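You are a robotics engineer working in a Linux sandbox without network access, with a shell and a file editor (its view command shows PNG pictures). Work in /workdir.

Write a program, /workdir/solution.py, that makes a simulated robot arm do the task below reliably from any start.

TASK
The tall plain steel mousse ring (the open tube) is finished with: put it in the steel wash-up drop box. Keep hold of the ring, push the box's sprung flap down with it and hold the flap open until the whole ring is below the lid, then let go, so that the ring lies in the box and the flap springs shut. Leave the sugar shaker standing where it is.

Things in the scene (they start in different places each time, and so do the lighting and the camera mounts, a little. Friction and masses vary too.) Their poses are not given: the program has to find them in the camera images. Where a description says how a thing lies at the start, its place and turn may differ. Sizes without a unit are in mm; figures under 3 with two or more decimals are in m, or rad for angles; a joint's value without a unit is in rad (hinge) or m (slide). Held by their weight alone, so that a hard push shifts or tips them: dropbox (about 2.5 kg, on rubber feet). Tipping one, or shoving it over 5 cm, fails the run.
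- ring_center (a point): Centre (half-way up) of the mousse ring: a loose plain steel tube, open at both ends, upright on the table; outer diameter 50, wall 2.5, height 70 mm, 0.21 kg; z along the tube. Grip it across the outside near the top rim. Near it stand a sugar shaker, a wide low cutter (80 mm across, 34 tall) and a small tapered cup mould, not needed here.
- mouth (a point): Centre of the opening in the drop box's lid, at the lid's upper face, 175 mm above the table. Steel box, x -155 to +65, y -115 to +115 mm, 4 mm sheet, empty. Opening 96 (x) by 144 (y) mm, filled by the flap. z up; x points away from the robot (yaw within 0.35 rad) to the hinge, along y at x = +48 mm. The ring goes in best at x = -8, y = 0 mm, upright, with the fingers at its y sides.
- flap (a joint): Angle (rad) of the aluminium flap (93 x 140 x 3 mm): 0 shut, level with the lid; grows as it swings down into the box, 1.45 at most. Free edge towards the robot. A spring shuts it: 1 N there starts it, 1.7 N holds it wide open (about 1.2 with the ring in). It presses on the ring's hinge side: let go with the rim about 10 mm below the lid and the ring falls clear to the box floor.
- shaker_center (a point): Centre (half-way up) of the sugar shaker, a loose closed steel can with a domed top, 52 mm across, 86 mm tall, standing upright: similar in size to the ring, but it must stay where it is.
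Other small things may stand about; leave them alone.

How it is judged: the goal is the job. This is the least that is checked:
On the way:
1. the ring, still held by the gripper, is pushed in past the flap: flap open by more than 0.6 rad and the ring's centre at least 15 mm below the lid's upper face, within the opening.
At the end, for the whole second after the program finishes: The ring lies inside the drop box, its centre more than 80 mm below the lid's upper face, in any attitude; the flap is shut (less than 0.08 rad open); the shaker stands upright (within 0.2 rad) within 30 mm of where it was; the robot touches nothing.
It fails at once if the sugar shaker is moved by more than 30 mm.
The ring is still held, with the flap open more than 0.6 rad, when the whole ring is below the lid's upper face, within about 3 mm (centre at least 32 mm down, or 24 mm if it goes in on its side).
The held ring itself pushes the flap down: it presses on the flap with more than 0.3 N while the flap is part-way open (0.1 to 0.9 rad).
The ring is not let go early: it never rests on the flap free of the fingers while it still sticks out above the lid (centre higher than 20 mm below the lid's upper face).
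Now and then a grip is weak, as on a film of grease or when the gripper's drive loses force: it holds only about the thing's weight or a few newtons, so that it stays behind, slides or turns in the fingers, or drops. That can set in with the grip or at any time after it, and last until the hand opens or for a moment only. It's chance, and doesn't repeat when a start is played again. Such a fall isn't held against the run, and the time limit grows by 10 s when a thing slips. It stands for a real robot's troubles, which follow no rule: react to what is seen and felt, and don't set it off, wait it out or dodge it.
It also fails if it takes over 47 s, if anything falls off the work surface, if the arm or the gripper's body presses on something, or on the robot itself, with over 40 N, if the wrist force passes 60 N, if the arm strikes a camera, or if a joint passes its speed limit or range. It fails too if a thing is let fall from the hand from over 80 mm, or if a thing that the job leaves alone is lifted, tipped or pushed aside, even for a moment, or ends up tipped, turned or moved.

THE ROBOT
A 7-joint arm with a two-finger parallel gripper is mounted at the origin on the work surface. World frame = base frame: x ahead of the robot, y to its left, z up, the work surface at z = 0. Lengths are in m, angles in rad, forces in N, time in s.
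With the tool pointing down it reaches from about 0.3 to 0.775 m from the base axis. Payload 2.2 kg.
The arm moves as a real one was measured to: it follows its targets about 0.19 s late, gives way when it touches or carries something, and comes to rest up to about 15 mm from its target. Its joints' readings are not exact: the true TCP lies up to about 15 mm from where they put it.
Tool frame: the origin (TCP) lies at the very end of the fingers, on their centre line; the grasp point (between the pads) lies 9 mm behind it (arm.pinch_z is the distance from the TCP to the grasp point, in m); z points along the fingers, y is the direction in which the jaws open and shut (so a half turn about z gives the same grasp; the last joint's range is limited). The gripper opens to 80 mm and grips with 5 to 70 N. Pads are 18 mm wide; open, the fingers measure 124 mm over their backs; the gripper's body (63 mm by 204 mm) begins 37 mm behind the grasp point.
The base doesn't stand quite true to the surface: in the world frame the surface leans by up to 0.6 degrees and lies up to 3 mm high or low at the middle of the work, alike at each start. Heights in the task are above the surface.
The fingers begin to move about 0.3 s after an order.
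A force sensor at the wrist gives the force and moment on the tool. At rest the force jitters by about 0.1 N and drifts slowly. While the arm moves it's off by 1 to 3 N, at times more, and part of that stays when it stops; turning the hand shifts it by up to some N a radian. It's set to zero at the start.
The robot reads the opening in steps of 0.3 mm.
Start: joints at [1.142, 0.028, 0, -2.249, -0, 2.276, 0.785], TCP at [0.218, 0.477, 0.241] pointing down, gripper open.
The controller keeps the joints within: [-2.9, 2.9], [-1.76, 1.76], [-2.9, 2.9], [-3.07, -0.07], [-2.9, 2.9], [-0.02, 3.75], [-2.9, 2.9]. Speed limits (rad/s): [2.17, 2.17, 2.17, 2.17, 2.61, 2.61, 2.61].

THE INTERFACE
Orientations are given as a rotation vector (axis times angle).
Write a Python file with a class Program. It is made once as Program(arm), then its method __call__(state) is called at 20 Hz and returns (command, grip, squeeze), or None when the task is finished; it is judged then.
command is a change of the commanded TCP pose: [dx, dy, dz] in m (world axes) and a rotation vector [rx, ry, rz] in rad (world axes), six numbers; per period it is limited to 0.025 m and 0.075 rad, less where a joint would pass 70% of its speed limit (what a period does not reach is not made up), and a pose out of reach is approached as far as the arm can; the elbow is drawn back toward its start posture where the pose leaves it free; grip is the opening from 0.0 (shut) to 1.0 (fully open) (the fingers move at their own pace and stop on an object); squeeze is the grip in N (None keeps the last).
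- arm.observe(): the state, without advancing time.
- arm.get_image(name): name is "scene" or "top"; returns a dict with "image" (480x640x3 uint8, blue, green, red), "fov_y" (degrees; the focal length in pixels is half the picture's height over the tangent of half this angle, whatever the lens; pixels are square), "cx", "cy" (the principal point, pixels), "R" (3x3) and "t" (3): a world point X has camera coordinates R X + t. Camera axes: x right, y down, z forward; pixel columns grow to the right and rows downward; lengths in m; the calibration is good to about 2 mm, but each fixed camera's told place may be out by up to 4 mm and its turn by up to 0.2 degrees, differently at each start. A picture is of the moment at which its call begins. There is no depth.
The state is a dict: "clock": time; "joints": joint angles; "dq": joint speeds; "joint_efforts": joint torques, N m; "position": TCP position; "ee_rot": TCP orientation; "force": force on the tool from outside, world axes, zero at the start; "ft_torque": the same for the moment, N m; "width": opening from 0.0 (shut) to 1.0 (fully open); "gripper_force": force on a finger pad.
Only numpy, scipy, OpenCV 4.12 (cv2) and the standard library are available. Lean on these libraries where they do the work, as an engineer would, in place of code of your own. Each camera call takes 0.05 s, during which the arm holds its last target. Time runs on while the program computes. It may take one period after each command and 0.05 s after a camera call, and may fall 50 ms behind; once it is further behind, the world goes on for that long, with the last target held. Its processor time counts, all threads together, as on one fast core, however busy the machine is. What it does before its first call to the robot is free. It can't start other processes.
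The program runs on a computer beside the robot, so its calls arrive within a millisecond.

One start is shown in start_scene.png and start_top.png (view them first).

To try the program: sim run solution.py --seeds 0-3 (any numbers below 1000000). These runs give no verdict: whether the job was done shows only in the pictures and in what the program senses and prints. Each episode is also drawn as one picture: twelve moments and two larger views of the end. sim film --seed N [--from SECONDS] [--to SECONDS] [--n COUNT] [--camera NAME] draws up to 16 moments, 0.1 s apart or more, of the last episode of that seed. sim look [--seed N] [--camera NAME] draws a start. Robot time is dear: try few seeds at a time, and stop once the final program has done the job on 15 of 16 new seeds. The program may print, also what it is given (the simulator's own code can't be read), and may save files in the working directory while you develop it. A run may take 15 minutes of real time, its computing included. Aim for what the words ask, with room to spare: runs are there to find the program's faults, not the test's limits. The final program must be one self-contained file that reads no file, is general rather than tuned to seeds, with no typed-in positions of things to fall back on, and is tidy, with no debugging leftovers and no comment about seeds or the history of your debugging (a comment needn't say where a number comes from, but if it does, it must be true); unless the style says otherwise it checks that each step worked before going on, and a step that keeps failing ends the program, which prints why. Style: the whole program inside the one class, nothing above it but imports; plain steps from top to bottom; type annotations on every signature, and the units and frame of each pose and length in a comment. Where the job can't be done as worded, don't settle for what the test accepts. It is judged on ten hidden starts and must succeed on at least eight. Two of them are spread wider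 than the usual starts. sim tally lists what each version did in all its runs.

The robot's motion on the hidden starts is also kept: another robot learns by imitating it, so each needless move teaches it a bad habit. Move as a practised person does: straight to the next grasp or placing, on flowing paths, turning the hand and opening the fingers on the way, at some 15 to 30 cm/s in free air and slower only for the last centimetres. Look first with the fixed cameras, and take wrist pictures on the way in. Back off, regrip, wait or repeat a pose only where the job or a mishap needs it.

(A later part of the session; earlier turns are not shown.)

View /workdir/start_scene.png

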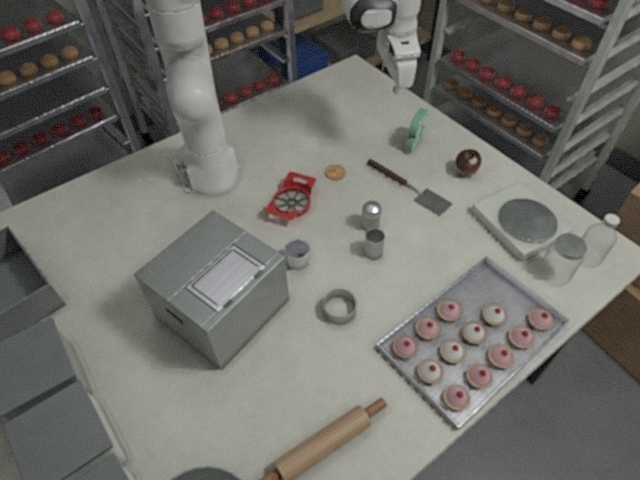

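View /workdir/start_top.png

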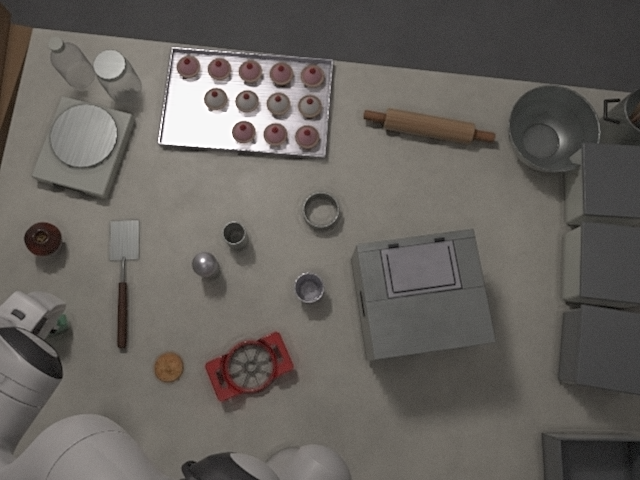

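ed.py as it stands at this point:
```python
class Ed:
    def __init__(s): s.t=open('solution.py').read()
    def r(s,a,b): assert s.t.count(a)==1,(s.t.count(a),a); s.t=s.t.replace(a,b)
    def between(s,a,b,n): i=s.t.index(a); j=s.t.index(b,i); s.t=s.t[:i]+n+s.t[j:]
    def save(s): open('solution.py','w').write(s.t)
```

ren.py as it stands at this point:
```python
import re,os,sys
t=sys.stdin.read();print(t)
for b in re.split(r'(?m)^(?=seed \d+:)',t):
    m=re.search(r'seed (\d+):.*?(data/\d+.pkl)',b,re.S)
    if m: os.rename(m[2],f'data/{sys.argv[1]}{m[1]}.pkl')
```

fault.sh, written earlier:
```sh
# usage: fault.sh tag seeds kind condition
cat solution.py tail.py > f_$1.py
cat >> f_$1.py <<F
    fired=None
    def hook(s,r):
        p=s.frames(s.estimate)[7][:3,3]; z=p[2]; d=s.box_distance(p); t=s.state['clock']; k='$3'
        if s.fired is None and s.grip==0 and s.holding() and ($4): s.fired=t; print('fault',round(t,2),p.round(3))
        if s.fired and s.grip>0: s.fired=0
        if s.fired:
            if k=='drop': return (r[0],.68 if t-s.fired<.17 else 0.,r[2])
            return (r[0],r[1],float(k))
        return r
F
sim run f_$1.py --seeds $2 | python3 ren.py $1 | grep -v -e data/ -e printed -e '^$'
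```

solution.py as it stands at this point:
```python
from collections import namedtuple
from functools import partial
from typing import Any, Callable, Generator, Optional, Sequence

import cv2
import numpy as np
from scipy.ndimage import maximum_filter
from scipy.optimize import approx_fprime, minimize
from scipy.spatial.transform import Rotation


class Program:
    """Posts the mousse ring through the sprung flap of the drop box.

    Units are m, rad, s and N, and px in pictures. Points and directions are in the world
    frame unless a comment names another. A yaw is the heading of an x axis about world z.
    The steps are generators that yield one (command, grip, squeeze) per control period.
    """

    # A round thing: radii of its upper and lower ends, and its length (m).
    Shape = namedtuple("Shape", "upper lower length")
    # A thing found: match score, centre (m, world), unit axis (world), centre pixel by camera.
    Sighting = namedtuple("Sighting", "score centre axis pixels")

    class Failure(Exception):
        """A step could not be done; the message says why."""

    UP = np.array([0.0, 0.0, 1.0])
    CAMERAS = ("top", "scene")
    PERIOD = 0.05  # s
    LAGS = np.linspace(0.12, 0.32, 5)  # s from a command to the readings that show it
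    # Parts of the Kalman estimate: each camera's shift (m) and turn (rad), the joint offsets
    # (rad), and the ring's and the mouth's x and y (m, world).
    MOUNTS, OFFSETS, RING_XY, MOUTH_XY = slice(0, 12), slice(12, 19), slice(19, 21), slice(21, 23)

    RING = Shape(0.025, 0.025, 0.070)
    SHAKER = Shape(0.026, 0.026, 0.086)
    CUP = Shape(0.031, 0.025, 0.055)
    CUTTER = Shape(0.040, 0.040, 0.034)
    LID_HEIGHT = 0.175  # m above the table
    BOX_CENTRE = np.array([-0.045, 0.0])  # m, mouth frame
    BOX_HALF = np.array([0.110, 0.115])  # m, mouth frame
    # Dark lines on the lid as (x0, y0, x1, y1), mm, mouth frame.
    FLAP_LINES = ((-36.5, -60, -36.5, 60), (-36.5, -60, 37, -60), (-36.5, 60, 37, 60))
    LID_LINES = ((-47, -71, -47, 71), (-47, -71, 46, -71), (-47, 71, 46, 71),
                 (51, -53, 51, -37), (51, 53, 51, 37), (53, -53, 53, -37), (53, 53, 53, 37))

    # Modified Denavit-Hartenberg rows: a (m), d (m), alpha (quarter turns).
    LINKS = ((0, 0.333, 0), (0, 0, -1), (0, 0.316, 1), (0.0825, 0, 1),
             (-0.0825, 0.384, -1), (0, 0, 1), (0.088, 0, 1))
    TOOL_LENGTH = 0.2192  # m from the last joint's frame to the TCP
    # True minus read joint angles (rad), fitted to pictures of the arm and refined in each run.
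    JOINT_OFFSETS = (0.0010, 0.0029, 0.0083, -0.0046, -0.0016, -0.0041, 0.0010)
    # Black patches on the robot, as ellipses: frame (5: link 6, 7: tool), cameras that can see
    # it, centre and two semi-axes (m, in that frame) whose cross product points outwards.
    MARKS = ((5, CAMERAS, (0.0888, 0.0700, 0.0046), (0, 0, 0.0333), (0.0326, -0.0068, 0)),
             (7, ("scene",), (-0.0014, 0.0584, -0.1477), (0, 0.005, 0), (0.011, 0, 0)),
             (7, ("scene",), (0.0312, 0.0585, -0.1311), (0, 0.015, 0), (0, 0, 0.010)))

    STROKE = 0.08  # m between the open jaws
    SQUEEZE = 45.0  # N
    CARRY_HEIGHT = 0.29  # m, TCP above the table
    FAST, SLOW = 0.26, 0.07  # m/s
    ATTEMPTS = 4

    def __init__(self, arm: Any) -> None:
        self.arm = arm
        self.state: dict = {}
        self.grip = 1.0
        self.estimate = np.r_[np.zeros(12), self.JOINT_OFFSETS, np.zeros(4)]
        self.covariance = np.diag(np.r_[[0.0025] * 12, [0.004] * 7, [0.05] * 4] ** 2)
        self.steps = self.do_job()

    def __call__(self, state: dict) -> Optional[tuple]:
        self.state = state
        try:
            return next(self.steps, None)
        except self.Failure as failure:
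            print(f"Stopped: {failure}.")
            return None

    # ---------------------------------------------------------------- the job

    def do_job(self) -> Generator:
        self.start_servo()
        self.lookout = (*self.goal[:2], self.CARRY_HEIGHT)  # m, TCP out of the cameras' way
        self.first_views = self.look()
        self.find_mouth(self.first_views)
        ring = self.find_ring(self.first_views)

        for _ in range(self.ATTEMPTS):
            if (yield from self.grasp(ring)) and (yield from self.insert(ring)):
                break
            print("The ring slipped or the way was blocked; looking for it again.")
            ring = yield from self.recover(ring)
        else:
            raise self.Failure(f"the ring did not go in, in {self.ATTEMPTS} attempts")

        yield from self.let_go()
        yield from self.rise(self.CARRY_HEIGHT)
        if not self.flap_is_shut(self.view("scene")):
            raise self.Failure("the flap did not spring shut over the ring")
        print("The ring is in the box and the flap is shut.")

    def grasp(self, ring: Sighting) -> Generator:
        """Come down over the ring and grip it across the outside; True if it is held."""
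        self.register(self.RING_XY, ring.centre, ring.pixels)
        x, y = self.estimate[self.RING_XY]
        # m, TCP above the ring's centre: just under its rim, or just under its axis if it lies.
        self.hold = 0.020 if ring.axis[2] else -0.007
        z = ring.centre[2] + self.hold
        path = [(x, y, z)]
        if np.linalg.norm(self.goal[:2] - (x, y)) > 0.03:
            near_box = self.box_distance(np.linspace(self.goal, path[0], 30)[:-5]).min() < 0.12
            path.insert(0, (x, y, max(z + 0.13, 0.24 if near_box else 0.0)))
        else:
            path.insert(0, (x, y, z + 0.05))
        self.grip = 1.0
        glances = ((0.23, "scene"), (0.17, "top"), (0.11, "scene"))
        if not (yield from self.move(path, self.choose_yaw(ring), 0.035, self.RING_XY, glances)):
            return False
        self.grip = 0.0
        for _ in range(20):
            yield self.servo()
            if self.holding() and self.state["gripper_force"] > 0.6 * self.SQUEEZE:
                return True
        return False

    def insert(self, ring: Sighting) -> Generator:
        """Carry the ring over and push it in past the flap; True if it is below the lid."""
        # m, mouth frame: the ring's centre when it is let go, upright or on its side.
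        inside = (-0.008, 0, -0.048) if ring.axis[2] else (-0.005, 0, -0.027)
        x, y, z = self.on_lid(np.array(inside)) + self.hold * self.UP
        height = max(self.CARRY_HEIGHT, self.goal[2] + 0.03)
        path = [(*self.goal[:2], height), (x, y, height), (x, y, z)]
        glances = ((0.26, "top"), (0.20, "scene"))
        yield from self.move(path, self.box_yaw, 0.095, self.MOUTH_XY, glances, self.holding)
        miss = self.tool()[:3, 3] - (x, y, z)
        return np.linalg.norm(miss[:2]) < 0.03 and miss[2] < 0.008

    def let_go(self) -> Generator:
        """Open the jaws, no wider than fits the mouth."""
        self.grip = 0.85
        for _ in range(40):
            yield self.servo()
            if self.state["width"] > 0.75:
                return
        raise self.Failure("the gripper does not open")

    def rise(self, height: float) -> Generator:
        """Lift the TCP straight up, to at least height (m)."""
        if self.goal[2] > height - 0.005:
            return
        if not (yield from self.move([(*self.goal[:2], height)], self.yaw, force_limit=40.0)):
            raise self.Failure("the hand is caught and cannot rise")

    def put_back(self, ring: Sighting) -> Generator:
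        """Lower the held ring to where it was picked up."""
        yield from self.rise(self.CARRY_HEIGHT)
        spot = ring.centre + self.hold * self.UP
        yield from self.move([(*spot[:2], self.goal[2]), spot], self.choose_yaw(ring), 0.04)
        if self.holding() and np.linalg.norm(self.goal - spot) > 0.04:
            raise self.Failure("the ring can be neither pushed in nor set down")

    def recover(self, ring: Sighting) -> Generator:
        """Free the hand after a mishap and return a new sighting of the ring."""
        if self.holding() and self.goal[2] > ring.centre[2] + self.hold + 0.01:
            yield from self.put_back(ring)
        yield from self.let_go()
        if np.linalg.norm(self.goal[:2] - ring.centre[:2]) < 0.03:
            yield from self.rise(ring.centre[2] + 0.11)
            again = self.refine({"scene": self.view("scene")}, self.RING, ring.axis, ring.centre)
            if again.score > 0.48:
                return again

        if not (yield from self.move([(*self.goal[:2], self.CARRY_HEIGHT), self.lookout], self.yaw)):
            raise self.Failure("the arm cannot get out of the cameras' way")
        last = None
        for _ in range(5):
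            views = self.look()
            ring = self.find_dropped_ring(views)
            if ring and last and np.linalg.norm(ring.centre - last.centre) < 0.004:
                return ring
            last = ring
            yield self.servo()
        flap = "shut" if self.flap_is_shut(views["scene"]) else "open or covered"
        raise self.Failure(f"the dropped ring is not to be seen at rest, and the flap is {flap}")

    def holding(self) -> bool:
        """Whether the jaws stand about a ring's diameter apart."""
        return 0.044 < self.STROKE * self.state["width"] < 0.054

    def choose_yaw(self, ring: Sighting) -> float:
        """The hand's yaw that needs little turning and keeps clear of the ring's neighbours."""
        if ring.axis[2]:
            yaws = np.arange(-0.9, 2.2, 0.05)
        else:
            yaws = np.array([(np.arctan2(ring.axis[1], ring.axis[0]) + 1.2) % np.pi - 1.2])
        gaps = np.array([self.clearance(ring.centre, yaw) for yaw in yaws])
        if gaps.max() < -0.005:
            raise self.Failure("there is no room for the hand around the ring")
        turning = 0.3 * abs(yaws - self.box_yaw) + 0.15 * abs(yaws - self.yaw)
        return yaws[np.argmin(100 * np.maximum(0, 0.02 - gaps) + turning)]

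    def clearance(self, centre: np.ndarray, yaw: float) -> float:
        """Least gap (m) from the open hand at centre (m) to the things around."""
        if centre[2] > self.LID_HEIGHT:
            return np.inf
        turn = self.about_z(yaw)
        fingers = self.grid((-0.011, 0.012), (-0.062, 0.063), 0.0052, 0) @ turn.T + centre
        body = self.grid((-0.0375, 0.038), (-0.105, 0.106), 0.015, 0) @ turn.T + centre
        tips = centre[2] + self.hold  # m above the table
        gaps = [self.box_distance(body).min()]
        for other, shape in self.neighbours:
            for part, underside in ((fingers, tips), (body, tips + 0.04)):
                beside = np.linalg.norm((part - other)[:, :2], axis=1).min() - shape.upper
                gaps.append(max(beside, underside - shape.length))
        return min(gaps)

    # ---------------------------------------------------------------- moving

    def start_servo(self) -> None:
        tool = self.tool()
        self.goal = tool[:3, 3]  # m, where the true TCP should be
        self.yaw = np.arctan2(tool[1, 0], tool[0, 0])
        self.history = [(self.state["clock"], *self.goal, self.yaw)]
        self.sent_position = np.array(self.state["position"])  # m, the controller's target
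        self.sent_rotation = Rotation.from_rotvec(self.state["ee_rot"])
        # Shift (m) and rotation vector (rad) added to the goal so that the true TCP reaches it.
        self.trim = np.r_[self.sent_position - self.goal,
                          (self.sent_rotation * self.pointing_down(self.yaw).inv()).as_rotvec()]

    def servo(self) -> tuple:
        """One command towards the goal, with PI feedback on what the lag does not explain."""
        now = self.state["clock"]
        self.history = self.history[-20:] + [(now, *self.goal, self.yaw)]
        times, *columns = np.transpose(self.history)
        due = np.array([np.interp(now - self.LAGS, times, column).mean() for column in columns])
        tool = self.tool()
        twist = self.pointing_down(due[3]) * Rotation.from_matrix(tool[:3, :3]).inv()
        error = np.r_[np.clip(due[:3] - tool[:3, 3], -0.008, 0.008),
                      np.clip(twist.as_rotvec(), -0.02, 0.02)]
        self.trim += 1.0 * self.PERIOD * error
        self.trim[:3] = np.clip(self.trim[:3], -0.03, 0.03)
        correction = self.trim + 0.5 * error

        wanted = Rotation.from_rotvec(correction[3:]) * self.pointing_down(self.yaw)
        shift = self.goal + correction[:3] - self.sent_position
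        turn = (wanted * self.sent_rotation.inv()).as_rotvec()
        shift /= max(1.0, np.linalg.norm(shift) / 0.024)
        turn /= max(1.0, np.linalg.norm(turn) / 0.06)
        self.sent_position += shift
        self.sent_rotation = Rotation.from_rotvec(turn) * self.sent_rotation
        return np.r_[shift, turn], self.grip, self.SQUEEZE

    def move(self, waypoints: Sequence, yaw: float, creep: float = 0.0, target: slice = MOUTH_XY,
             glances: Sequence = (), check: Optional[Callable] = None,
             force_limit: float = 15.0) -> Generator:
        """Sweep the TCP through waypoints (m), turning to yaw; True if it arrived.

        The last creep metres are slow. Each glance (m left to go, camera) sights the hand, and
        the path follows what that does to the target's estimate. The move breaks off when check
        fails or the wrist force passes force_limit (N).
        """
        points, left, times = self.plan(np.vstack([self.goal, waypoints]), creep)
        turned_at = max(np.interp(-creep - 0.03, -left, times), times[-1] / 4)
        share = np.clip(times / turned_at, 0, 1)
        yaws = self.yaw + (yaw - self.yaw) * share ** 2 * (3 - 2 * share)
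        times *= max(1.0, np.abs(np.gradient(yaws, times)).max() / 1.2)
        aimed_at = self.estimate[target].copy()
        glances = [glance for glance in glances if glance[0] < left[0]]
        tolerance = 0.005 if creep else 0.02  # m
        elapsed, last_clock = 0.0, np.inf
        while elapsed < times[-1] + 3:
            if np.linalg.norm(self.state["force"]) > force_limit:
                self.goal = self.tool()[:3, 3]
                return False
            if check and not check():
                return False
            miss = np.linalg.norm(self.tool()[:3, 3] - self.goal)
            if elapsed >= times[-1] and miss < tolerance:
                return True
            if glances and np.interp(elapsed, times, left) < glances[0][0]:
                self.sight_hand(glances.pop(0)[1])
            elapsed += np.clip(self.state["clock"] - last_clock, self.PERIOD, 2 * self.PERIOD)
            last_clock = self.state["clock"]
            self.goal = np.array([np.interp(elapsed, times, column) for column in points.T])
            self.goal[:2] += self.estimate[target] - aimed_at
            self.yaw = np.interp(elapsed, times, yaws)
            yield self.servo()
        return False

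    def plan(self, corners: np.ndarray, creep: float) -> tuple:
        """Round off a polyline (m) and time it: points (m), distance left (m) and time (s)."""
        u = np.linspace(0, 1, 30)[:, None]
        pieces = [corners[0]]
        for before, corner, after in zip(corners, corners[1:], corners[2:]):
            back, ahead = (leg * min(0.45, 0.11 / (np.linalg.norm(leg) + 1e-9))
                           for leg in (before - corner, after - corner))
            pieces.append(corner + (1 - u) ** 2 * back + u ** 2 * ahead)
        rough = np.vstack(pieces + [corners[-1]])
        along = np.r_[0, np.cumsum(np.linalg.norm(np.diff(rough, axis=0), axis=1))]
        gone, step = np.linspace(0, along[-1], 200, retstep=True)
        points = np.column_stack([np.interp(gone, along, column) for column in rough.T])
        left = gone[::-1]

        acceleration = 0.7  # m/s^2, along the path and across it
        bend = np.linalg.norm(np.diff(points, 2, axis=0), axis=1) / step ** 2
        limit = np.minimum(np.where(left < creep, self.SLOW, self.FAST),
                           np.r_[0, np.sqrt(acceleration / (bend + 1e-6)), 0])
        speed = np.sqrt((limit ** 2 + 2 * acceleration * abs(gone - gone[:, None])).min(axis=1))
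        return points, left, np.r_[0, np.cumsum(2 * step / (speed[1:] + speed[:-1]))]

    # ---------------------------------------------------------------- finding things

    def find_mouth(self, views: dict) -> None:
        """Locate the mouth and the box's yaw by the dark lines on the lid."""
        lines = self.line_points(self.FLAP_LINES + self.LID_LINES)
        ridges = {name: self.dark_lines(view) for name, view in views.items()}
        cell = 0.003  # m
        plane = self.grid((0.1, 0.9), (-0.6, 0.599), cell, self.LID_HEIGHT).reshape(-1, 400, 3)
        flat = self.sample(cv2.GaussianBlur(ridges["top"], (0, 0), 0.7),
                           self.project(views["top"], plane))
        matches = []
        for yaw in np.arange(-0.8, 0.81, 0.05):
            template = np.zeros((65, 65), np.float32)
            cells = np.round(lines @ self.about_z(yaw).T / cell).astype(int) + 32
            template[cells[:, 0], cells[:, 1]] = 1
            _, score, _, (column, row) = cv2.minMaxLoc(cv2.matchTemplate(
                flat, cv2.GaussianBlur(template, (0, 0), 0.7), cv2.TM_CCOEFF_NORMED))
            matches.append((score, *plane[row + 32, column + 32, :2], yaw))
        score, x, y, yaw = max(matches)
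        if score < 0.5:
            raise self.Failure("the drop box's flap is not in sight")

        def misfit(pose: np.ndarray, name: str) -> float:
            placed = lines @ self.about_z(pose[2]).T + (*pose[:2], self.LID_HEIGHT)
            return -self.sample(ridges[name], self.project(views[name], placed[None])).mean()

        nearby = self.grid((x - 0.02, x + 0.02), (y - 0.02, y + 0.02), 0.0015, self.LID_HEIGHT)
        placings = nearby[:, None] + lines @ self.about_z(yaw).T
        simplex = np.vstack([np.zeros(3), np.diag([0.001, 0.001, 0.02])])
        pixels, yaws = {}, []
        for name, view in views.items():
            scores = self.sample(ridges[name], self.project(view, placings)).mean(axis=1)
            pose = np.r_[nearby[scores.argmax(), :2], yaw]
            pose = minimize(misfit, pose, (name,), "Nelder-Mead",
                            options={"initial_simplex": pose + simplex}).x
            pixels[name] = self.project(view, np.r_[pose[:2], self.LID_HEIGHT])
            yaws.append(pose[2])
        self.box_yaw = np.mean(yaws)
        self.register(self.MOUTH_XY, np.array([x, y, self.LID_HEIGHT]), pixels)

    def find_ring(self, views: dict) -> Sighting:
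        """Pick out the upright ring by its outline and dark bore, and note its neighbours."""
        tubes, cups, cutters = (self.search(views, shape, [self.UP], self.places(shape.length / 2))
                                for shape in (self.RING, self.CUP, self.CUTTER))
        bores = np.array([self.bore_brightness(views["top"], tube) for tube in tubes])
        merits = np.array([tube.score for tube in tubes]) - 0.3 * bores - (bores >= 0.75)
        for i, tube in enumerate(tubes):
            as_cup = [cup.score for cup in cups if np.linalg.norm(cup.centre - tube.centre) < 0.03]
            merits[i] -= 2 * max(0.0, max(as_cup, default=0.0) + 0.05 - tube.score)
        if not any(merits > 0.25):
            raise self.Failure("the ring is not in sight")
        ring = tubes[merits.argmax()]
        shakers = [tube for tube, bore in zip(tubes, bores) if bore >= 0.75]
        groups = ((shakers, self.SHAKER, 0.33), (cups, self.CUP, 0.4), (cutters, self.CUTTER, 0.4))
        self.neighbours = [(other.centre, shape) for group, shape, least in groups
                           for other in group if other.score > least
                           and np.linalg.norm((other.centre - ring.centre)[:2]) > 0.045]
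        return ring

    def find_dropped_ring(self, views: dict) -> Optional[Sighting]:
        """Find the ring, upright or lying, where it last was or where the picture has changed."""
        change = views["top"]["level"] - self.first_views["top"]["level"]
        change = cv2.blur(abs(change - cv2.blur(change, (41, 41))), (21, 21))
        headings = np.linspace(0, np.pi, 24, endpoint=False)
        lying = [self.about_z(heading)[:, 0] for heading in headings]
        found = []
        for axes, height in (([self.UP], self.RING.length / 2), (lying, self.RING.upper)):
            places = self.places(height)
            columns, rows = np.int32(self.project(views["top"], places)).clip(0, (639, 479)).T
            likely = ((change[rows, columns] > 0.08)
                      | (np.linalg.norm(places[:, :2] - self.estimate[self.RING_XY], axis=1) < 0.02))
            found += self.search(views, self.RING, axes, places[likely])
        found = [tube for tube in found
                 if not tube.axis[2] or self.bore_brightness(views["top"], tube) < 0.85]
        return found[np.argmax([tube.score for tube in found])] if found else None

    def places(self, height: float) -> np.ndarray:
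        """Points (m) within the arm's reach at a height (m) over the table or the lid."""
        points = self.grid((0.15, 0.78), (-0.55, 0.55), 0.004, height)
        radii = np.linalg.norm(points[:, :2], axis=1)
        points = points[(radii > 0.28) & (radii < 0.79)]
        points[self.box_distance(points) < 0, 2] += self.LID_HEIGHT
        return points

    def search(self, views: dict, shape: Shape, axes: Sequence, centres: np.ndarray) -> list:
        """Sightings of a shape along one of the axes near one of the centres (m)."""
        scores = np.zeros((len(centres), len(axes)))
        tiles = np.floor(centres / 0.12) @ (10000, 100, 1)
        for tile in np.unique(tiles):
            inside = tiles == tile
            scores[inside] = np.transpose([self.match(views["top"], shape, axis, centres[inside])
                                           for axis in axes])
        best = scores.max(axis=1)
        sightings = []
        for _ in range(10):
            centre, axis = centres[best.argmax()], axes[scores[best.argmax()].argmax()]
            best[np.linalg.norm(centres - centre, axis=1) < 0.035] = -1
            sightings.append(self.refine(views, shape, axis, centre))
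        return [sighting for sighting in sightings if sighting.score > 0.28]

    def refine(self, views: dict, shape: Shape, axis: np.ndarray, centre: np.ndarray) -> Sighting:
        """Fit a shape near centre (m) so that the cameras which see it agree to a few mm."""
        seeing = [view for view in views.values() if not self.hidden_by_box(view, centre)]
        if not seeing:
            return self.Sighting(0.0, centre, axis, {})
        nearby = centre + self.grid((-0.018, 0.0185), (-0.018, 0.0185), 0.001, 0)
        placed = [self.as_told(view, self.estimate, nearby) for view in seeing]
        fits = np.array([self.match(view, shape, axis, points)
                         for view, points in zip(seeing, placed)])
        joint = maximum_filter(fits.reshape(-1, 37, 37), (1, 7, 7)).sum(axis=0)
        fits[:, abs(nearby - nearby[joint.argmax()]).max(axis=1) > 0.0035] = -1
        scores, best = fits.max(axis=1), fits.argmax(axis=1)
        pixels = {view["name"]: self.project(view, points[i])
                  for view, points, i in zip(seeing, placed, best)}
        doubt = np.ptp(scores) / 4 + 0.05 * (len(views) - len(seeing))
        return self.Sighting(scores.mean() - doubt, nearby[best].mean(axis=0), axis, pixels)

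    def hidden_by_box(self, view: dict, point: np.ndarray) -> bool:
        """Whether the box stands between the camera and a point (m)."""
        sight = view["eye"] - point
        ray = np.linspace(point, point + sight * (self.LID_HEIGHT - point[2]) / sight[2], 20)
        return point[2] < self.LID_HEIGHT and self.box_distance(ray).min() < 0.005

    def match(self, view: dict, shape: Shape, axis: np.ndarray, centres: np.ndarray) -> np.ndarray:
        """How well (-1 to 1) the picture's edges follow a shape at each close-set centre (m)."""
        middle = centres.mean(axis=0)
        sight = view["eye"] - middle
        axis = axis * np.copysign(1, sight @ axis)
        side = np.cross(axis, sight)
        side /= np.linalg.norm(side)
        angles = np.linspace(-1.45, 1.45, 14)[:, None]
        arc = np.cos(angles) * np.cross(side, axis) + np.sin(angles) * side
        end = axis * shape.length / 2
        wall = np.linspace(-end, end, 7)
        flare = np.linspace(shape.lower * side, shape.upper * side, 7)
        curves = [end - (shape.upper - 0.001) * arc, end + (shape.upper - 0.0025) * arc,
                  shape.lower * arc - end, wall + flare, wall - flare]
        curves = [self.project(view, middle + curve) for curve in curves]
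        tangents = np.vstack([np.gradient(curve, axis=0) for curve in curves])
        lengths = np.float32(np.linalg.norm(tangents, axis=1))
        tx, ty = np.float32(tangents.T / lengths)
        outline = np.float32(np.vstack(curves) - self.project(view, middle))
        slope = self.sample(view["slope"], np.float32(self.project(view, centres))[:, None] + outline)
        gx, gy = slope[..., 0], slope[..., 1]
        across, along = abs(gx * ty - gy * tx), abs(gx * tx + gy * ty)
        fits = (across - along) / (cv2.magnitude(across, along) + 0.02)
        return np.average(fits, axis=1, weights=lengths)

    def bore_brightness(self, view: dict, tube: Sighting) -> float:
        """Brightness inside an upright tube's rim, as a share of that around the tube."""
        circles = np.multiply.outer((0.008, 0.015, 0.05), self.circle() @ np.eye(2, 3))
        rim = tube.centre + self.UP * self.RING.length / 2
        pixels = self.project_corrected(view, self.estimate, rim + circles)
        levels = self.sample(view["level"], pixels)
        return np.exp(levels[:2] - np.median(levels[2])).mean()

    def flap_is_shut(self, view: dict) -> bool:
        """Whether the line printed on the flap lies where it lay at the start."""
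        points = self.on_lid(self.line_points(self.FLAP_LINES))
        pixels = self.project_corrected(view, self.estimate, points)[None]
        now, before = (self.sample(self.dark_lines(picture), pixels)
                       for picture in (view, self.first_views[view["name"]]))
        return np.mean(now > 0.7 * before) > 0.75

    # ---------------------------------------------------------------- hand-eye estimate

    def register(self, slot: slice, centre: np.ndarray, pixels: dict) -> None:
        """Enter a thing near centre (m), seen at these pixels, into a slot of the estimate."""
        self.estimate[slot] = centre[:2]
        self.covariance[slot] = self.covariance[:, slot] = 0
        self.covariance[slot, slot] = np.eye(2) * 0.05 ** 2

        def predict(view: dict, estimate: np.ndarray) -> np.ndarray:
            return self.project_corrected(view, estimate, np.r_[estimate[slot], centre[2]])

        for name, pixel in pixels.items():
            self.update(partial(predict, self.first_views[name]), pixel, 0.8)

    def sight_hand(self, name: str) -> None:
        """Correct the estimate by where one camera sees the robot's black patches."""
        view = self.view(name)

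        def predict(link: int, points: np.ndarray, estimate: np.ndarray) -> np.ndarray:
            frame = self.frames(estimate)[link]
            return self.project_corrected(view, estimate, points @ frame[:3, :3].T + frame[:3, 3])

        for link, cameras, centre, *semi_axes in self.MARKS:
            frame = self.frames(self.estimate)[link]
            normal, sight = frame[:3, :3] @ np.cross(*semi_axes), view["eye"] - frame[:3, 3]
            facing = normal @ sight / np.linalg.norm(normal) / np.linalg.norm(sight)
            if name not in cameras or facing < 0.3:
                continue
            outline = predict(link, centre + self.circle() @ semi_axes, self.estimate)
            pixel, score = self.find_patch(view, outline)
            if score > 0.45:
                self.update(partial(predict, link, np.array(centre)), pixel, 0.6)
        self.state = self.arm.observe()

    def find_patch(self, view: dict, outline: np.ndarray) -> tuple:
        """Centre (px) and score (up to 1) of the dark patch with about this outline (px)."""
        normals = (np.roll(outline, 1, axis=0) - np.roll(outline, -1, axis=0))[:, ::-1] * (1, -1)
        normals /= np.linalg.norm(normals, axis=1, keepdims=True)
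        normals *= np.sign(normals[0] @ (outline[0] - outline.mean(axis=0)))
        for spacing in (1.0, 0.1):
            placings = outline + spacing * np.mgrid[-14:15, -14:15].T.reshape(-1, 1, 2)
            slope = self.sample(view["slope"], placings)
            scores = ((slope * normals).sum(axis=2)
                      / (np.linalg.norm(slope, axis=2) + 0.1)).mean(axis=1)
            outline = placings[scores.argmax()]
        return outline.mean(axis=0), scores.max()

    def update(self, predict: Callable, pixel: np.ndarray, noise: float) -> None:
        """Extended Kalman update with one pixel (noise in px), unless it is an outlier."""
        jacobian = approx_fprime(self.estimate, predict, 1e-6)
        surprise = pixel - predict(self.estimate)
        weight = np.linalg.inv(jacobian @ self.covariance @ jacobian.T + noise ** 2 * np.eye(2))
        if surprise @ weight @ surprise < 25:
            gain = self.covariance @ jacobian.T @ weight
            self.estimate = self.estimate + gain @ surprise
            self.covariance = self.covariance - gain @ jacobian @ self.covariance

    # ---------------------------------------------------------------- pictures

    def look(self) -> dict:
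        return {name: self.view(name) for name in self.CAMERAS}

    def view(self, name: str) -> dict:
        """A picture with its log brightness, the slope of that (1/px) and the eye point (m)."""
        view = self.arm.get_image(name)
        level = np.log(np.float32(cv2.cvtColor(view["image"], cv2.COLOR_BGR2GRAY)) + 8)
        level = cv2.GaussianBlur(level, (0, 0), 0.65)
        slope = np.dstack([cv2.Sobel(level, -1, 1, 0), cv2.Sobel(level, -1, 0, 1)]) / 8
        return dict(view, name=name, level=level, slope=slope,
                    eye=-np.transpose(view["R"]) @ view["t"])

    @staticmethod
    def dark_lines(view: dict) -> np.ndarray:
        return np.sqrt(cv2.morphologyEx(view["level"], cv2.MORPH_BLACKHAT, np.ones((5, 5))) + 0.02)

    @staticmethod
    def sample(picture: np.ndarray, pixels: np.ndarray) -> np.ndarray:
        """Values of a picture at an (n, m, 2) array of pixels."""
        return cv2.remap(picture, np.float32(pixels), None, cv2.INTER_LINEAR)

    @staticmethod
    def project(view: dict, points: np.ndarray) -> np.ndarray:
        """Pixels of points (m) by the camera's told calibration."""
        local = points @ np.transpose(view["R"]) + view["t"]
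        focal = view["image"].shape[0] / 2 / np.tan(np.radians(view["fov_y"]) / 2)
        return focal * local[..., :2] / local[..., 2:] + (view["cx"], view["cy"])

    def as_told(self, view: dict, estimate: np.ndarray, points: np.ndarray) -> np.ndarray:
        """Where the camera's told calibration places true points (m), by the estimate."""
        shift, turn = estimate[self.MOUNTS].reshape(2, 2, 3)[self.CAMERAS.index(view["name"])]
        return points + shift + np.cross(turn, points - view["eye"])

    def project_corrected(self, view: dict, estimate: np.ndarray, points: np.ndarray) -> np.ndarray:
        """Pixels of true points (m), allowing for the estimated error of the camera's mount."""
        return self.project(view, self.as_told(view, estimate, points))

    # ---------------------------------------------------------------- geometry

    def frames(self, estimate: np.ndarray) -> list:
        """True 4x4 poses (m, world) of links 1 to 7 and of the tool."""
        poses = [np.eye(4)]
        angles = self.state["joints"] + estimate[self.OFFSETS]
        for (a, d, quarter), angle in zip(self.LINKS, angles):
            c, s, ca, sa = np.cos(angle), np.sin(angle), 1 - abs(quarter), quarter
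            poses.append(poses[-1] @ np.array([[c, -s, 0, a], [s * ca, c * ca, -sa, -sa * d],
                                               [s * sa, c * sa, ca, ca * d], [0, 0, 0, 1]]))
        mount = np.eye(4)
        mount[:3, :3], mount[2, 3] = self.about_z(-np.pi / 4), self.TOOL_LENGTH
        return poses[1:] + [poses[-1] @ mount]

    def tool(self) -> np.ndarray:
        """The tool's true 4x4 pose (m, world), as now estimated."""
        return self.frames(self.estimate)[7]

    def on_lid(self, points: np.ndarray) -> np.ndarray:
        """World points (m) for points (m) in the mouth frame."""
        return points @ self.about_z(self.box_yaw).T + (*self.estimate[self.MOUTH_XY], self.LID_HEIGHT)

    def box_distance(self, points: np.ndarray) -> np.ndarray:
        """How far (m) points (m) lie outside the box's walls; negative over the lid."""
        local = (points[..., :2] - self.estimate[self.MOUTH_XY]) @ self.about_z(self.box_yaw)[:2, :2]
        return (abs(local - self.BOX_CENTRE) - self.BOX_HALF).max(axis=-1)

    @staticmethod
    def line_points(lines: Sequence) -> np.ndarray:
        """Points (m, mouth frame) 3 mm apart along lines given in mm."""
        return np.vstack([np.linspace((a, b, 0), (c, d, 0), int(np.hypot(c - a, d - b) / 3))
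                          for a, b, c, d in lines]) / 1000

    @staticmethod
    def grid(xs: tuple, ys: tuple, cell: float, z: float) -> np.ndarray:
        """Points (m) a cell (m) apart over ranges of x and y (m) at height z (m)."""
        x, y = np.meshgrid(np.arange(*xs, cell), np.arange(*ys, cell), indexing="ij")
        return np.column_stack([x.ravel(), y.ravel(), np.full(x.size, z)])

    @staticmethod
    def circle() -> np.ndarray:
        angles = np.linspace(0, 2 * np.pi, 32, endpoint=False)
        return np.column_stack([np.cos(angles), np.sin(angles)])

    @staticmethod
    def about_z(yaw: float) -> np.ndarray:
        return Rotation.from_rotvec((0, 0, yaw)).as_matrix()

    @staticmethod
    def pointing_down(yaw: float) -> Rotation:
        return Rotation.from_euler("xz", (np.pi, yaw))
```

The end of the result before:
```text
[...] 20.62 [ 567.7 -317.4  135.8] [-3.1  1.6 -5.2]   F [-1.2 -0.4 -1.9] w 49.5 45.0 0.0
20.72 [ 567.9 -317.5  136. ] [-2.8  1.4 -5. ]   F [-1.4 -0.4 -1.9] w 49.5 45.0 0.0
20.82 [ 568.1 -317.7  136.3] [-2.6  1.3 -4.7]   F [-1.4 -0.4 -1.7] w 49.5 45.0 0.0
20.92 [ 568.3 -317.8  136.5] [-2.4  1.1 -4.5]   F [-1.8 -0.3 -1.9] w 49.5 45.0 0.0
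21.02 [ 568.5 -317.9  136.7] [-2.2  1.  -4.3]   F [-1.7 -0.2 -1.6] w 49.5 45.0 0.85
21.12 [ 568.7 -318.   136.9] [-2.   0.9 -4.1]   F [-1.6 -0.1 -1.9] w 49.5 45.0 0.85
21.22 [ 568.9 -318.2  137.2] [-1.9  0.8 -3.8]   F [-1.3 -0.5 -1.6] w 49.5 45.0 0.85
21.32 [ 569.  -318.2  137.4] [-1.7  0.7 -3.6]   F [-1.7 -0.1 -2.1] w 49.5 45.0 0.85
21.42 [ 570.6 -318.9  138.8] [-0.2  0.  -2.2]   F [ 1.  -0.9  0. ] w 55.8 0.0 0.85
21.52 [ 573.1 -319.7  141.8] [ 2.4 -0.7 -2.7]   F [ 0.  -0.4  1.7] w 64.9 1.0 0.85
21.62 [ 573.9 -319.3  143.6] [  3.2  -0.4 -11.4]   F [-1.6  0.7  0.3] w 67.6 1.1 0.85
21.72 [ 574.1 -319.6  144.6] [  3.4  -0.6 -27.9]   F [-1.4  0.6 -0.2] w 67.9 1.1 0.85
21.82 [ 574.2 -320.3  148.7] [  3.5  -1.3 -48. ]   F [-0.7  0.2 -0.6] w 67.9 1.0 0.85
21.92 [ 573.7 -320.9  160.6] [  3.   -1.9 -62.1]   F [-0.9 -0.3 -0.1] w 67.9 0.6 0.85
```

```bash
cd /workdir; python3 - <<'E'
from ed import *
e=Ed()
e.r('''    The steps are generators''','''    A lean tips the hand from upright about its jaw axis, the wrist going towards the tool's +x.
    The steps are generators''')
e.r('''    CARRY_HEIGHT = 0.29''','''    HOLD = 0.020  # m, TCP above the upright ring's centre
    RELEASE_AT = np.array([-0.008, 0.0, -0.049])  # m, mouth frame: the ring's centre
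    CARRY_HEIGHT = 0.29''')
e.between('    def do_job','    # ---------------------------------------------------------------- moving','''    def do_job(self) -> Generator:
        self.start_servo()
        self.lookout = (*self.goal[:2], self.CARRY_HEIGHT)  # m, TCP out of the cameras' way
        self.first_views = self.look()
        self.find_mouth(self.first_views)
        self.ring = self.first_ring = self.find_ring(self.first_views)

        for attempt in range(self.ATTEMPTS):
            if attempt:
                print("The grip failed or the way was blocked; trying again.")
                yield from self.recover()
            upright = self.ring.axis[2] or (yield from self.stand_up())
            if upright and (yield from self.grasp()) and (yield from self.insert()):
                break
        else:
            raise self.Failure(f"the ring did not go in, in {self.ATTEMPTS} attempts")

        yield from self.let_go()
        yield from self.rise(self.CARRY_HEIGHT)
        if not self.flap_is_shut(self.view("scene")):
            raise self.Failure("the flap did not spring shut over the ring")
        print("The ring is in the box and the flap is shut.")

    def grasp(self) -> Generator:
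        """Grip the upright ring across the outside just under its rim; True if it is held."""
        point = self.locate_ring() + self.HOLD * self.UP
        options = [(point, yaw, 0.0) for yaw in np.arange(-0.9, 2.2, 0.05)]
        return (yield from self.take(*self.choose_pose(options)))

    def insert(self) -> Generator:
        """Carry the ring over and push it in past the flap; True if it is below the lid."""
        end = self.on_lid(self.RELEASE_AT) + self.HOLD * self.UP

        def secure() -> bool:
            """A weakened grip is renewed only while the ring can go straight back down."""
            return self.firm() if self.over_ring() else self.holding()

        yield from self.move(self.arch(end), self.box_yaw, creep=0.095, check=secure,
                             glances=((0.26, "top"), (0.20, "scene")), target=self.MOUTH_XY)
        miss = self.tool()[:3, 3] - end
        return np.linalg.norm(miss[:2]) < 0.03 and miss[2] < 0.008

    def take(self, point: np.ndarray, yaw: float, lean: float) -> Generator:
        """Bring the open hand down to point (m) and close it; True if it holds the ring."""
        self.grip = 1.0
        path = [point]
        if np.linalg.norm((point - self.goal)[:2]) > 0.03:
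            near_box = self.box_distance(np.linspace(self.goal, point, 30)[:-5]).min() < 0.12
            path.insert(0, (*point[:2], max(point[2] + 0.13, 0.24 if near_box else 0.0)))
        glances = ((0.23, "scene"), (0.17, "top"), (0.11, "scene"))
        if not (yield from self.move(path, yaw, lean, creep=0.035, glances=glances)):
            return False
        self.grip = 0.0
        for _ in range(20):
            yield self.servo()
            if self.firm():
                return True
        return False

    def let_go(self) -> Generator:
        """Open the jaws, no wider than fits the mouth."""
        self.grip = 0.85
        for _ in range(40):
            yield self.servo()
            if self.state["width"] > 0.75:
                return
        raise self.Failure("the gripper does not open")

    def rise(self, height: float) -> Generator:
        """Lift the TCP straight up, to at least height (m)."""
        if self.goal[2] > height - 0.005:
            return
        top = (*self.goal[:2], height)
        if not (yield from self.move([top], *self.attitude, force_limit=40.0)):
            raise self.Failure("the hand is caught and cannot rise")

    def holding(self) -> bool:
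        """Whether the jaws stand about a ring's diameter apart."""
        return 0.044 < self.STROKE * self.state["width"] < 0.054

    def firm(self) -> bool:
        """Whether the ring is held with most of the force asked for."""
        return self.holding() and self.state["gripper_force"] > 0.6 * self.SQUEEZE

    def over_ring(self) -> bool:
        """Whether the hand has yet to leave the place where the ring was last seen."""
        return np.linalg.norm((self.goal - self.ring.centre)[:2]) < 0.015

    # ---------------------------------------------------------------- mishaps

    def recover(self) -> Generator:
        """Free the hand and, unless the ring never left its place, find it again."""
        in_place = self.over_ring()
        if self.holding() and self.ring.axis[2]:
            spot = self.ring.centre + self.HOLD * self.UP
            if not in_place:
                yield from self.rise(self.CARRY_HEIGHT)
            yield from self.set_down([spot] if in_place else self.arch(spot), *self.taken_with)
        in_place = in_place and self.holding()
        yield from self.let_go()
        if in_place:
            return

        if self.over_ring():
            yield from self.rise(self.ring.centre[2] + 0.19)
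            ring = self.refine({"scene": self.view("scene")}, self.RING, self.UP, self.ring.centre)
            if ring.score > 0.5:
                self.ring = ring
                return

        path = [(*self.goal[:2], self.CARRY_HEIGHT), self.lookout]
        if not (yield from self.move(path, self.attitude[0])):
            raise self.Failure("the arm cannot get out of the cameras' way")
        last = None
        for _ in range(6):
            views = self.look()
            ring = self.find_dropped_ring(views)
            if ring and last and np.linalg.norm(ring.centre - last.centre) < 0.005:
                self.ring = ring
                return
            last = ring or last
            yield self.servo()
        flap = "shut" if self.flap_is_shut(views["scene"]) else "open or covered"
        raise self.Failure(f"the dropped ring is not to be seen at rest, and the flap is {flap}")

    def stand_up(self) -> Generator:
        """Take a lying ring by one end with a leaning hand and stand it where it first stood."""
        centre = self.locate_ring()
        heading = np.arctan2(self.ring.axis[1], self.ring.axis[0])
        along = 0.02  # m from the ring's centre to the grasp point, towards its top-to-be

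        def pose(pinch: np.ndarray, yaw: float, lean: float) -> tuple:
            """TCP (m), yaw and lean that put the grasp point at pinch (m)."""
            return pinch + self.orientation(yaw, lean).apply((0, 0, self.arm.pinch_z)), yaw, lean

        yaw = (heading + 1.1) % np.pi - 1.1
        point, yaw, lean = self.choose_pose(
            [pose(centre + np.copysign(along, lean) * self.about_z(yaw)[:, 0], yaw, lean)
             for lean in (-0.7, 0.7)])
        if not (yield from self.take(point, yaw, lean)):
            return False
        lean -= np.copysign(np.pi / 2, lean)
        point, yaw, lean = self.choose_pose(
            [pose(self.first_ring.centre + along * self.UP, yaw, lean)
             for yaw in np.arange(-0.9, 2.2, 0.1)])
        if not (yield from self.set_down(self.arch(point), yaw, lean)):
            return False
        yield from self.let_go()
        self.ring = self.first_ring
        return True

    def set_down(self, path: Sequence, yaw: float, lean: float) -> Generator:
        """Lower the held ring along a TCP path (m); True if it is still held at the end."""
        yield from self.move(path, yaw, lean, creep=0.04, check=self.holding)
        if self.holding() and np.linalg.norm(self.goal - path[-1]) > 0.03:
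            raise self.Failure("the way to set the ring down is blocked")
        return self.holding()

    # ---------------------------------------------------------------- room for the hand

    def choose_pose(self, options: Sequence) -> tuple:
        """The option (TCP in m, yaw, lean) that keeps clear of things and needs least turning."""
        gaps = np.array([self.clearance(*option) for option in options])
        if gaps.max() < -0.005:
            raise self.Failure("there is no room for the hand around the ring")
        yaws = np.array([yaw for _, yaw, _ in options])
        turning = 0.3 * abs(yaws - self.box_yaw) + 0.15 * abs(yaws - self.attitude[0])
        return options[np.argmin(100 * np.maximum(0, 0.02 - gaps) + turning)]

    def clearance(self, point: np.ndarray, yaw: float, lean: float) -> float:
        """Least gap (m) from the open hand, its TCP at point (m), to the things around it."""
        turn = self.orientation(yaw, lean)
        hull = point + turn.apply(self.hand_points)
        gaps = [np.maximum(self.box_distance(hull), hull[:, 2] - self.LID_HEIGHT).min()]
        for centre, shape in self.neighbours:
            beside = np.linalg.norm((hull - centre)[:, :2], axis=1) - shape.upper
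            gaps.append(np.maximum(beside, hull[:, 2] - shape.length).min())
        if lean:
            # A leaning wrist must stay within reach, and not come down on the base's side.
            wrist = np.linalg.norm((point - turn.apply((0, 0, self.TOOL_LENGTH)))[:2])
            gaps += [0.76 - wrist, max(0.0, wrist - np.linalg.norm(point[:2]) + 0.08)]
        return min(gaps)

''')
e.r('''        self.grip = 0.0
        for _ in range(20)''','''        self.grip = 0.0
        self.taken_with = (yaw, lean)
        for _ in range(20)''')
e.r('''        options = [(point, yaw, 0.0) for yaw in np.arange(-0.9, 2.2, 0.05)]
        return (yield from self.take(*self.choose_pose(options)))''','''        yaws = self.attitude[:1] if self.over_ring() else np.arange(-0.9, 2.2, 0.05)
        return (yield from self.take(*self.choose_pose([(point, yaw, 0.0) for yaw in yaws])))''')
e.r('''
    STROKE =''','''    # Sections through the open fingers, body and wrist: half x, half y, z (m, tool frame).
    HAND_SECTIONS = ((0.011, 0.058, 0.0), (0.033, 0.105, -0.04), (0.036, 0.105, -0.08),
                     (0.045, 0.105, -0.12), (0.05, 0.085, -0.16), (0.07, 0.07, -0.22),
                     (0.05, 0.05, -0.29))

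    STROKE =''')
e.r('''        self.steps =''','''        square = np.mgrid[-1:1:7j, -1:1:15j, 1:2].reshape(3, -1).T
        self.hand_points = np.vstack([square * section for section in self.HAND_SECTIONS])
        self.steps =''')
e.between('    def start_servo','    def servo','''    def start_servo(self) -> None:
        """Take the arm's present pose as the goal."""
        tool = self.tool()
        self.goal = tool[:3, 3]  # m, where the true TCP should be
        self.attitude = np.array([np.arctan2(tool[1, 0], tool[0, 0]), 0.0])  # yaw and lean
        self.history = [(self.state["clock"], *self.goal, *self.attitude)]
        self.sent_position = np.array(self.state["position"])  # m, the controller's target
        self.sent_rotation = Rotation.from_rotvec(self.state["ee_rot"])
        # Shift (m) and rotation vector (rad) added to the goal so that the true TCP reaches it.
        twist = self.sent_rotation * self.orientation(*self.attitude).inv()
        self.trim = np.r_[self.sent_position - self.goal, twist.as_rotvec()]

''')
e.r('(now, *self.goal, self.yaw)','(now, *self.goal, *self.attitude)');e.r('self.pointing_down(due[3])','self.orientation(*due[3:])');e.r('self.pointing_down(self.yaw)','self.orientation(*self.attitude)')
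e.between('    def move','            miss = np.linalg','''    def arch(self, end: np.ndarray) -> list:
        """TCP waypoints (m) up from the goal, across above the box's height and down to end (m)."""
        height = max(self.CARRY_HEIGHT, self.goal[2] + 0.05)
        return [(*self.goal[:2], height), (*end[:2], height), end]

    def move(self, waypoints: Sequence, yaw: float, lean: float = 0.0, creep: float = 0.0,
             glances: Sequence = (), target: slice = RING_XY, check: Optional[Callable] = None,
             force_limit: float = 15.0) -> Generator:
        """Sweep the TCP through waypoints (m), turning to yaw and lean; True if it arrived.

        The last creep metres are slow. Each glance (m left to go, camera) sights the hand, and
        the path follows what that does to the target's estimate. The move breaks off when check
        fails or the wrist force passes force_limit (N).
        """
        points, left, times = self.plan(np.vstack([self.goal, waypoints]), creep)
        # The turn ends before the slow part; the whole move is slowed to keep it under 1.2 rad/s.
        start, turn = self.attitude, (yaw, lean) - self.attitude
        straight = creep + 0.03 if left[0] > creep + 0.1 else 0.0  # m
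        turn_time = np.interp(-straight, -left, times)
        slowing = max(1.0, 1.5 * np.linalg.norm(turn) / turn_time / 1.2)
        times, turn_time = times * slowing, turn_time * slowing

        aimed_at = self.estimate[target].copy()
        glances = [glance for glance in glances if glance[0] < left[0]]
        tolerance = 0.006 if creep else 0.02  # m
        elapsed, last_clock = 0.0, np.inf
        while elapsed < times[-1] + 3:
            if np.linalg.norm(self.state["force"]) > force_limit or (check and not check()):
                self.goal = self.tool()[:3, 3]
                return False
''')
e.r('''            self.yaw = np.interp(elapsed, times, yaws)
''','''            share = min(1.0, elapsed / turn_time)
            self.attitude = start + turn * share ** 2 * (3 - 2 * share)
''')
e.r('np.linspace(0, along[-1], 200,','np.linspace(0, max(along[-1], 1e-4), 200,')
e.r('''    def pointing_down(yaw: float) -> Rotation:
        return Rotation.from_euler("xz", (np.pi, yaw))''','''    def orientation(yaw: float, lean: float) -> Rotation:
        """The tool's orientation (world) for a yaw and a lean; it points down at no lean."""
        return Rotation.from_euler("xyz", (np.pi, lean, yaw))''')
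e.r('''    def register(''','''    def locate_ring(self) -> np.ndarray:
        """The ring's centre (m) from its last sighting and all that is known of the cameras."""
        self.register(self.RING_XY, self.ring.centre, self.ring.pixels)
        self.ring = self.ring._replace(centre=np.r_[self.estimate[self.RING_XY], self.ring.centre[2]])
        return self.ring.centre

    def register(''')
e.between('''            centre, axis = centres[best''','        return [sighting for','''            peak = best.argmax()
            best[np.linalg.norm(centres - centres[peak], axis=1) < 0.035] = -1
            sightings += [self.refine(views, shape, axes[i], centres[peak])
                          for i in np.argsort(scores[peak])[-3:]]
''')
e.save()
E
mkG(){ cat solution.py tail.py > f_G.py; cat >> f_G.py <<'E'
    bad=True
    def on_lid(s,p): return super().on_lid(p+([-.04,0,0] if s.bad else 0))
    def hook(s,r):
        if np.linalg.norm(s.state['force'])>12: s.bad=False
        return r
E
}; mkG; F='grep -v -e data/ -e printed -e ^$ -e drawn -e run$'
bash fault.sh B 11-11 drop 'z>.25' | $F;  bash fault.sh A 9-9 drop 'z>.07' | $F; bash fault.sh D 6-6 5 'z>.06' | $F; sim run f_G.py --seeds 7 | python3 ren.py G | $F; sim tally | tail -5
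```

```text
seed 11: stopped at 0.10 s: the program stopped with an error, or used up its computing time (0.1 s)
  peaks (forces smoothed over 0.04 s; joint_speed as a share of its limit): {'wrist_N': 0.03, 'joint_speed': 0.0}
    Traceback (most recent call last):
      File "/workdir/f_B.py", line 711, in __call__
        s.log.append(dict(st=s.state,goal=s.goal.copy(),yaw=s.yaw,tool=s.frames(s.estimate)[7],est=s.estimate.copy(),grip=s.grip,trim=s.trim.copy(),by=getattr(s,'box_yaw',0)))
                                                            ^^^^^
    AttributeError: 'Program' object has no attribute 'yaw'
seed 9: stopped at 0.10 s: the program stopped with an error, or used up its computing time (0.1 s)
  peaks (forces smoothed over 0.04 s; joint_speed as a share of its limit): {'wrist_N': 0.03, 'joint_speed': 0.0}
    Traceback (most recent call last):
      File "/workdir/f_A.py", line 711, in __call__
        s.log.append(dict(st=s.state,goal=s.goal.copy(),yaw=s.yaw,tool=s.frames(s.estimate)[7],est=s.estimate.copy(),grip=s.grip,trim=s.trim.copy(),by=getattr(s,'box_yaw',0)))
                                                            ^^^^^
    AttributeError: 'Program' object has no attribute 'yaw'
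seed 6: stopped at 0.10 s: the program stopped with an error, or used up its computing time (0.1 s)
  peaks (forces smoothed over 0.04 s; joint_speed as a share of its limit): {'wrist_N': 0.03, 'joint_speed': 0.0}
    Traceback (most recent call last):
      File "/workdir/f_D.py", line 711, in __call__
        s.log.append(dict(st=s.state,goal=s.goal.copy(),yaw=s.yaw,tool=s.frames(s.estimate)[7],est=s.estimate.copy(),grip=s.grip,trim=s.trim.copy(),by=getattr(s,'box_yaw',0)))
                                                            ^^^^^
    AttributeError: 'Program' object has no attribute 'yaw'
seed 7: stopped at 0.10 s: the program stopped with an error, or used up its computing time (0.1 s)
  peaks (forces smoothed over 0.04 s; joint_speed as a share of its limit): {'wrist_N': 0.03, 'joint_speed': 0.0}
    Traceback (most recent call last):
      File "/workdir/f_G.py", line 711, in __call__
        s.log.append(dict(st=s.state,goal=s.goal.copy(),yaw=s.yaw,tool=s.frames(s.estimate)[7],est=s.estimate.copy(),grip=s.grip,trim=s.trim.copy(),by=getattr(s,'box_yaw',0)))
                                                            ^^^^^
    AttributeError: 'Program' object has no attribute 'yaw'
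version 15, f_B.py: 1 runs, on seeds 11; peak wrist force 0 N, highest fall 0 mm, largest shift of a thing to be left alone 0 mm
version 16, f_A.py: 1 runs, on seeds 9; peak wrist force 0 N, highest fall 0 mm, largest shift of a thing to be left alone 0 mm
version 17, f_D.py: 1 runs, on seeds 6; peak wrist force 0 N, highest fall 0 mm, largest shift of a thing to be left alone 0 mm
version 18, f_G.py: 1 runs, on seeds 7; peak wrist force 0 N, highest fall 0 mm, largest shift of a thing to be left alone 0 mm
The program as it stands hasn't run.
```

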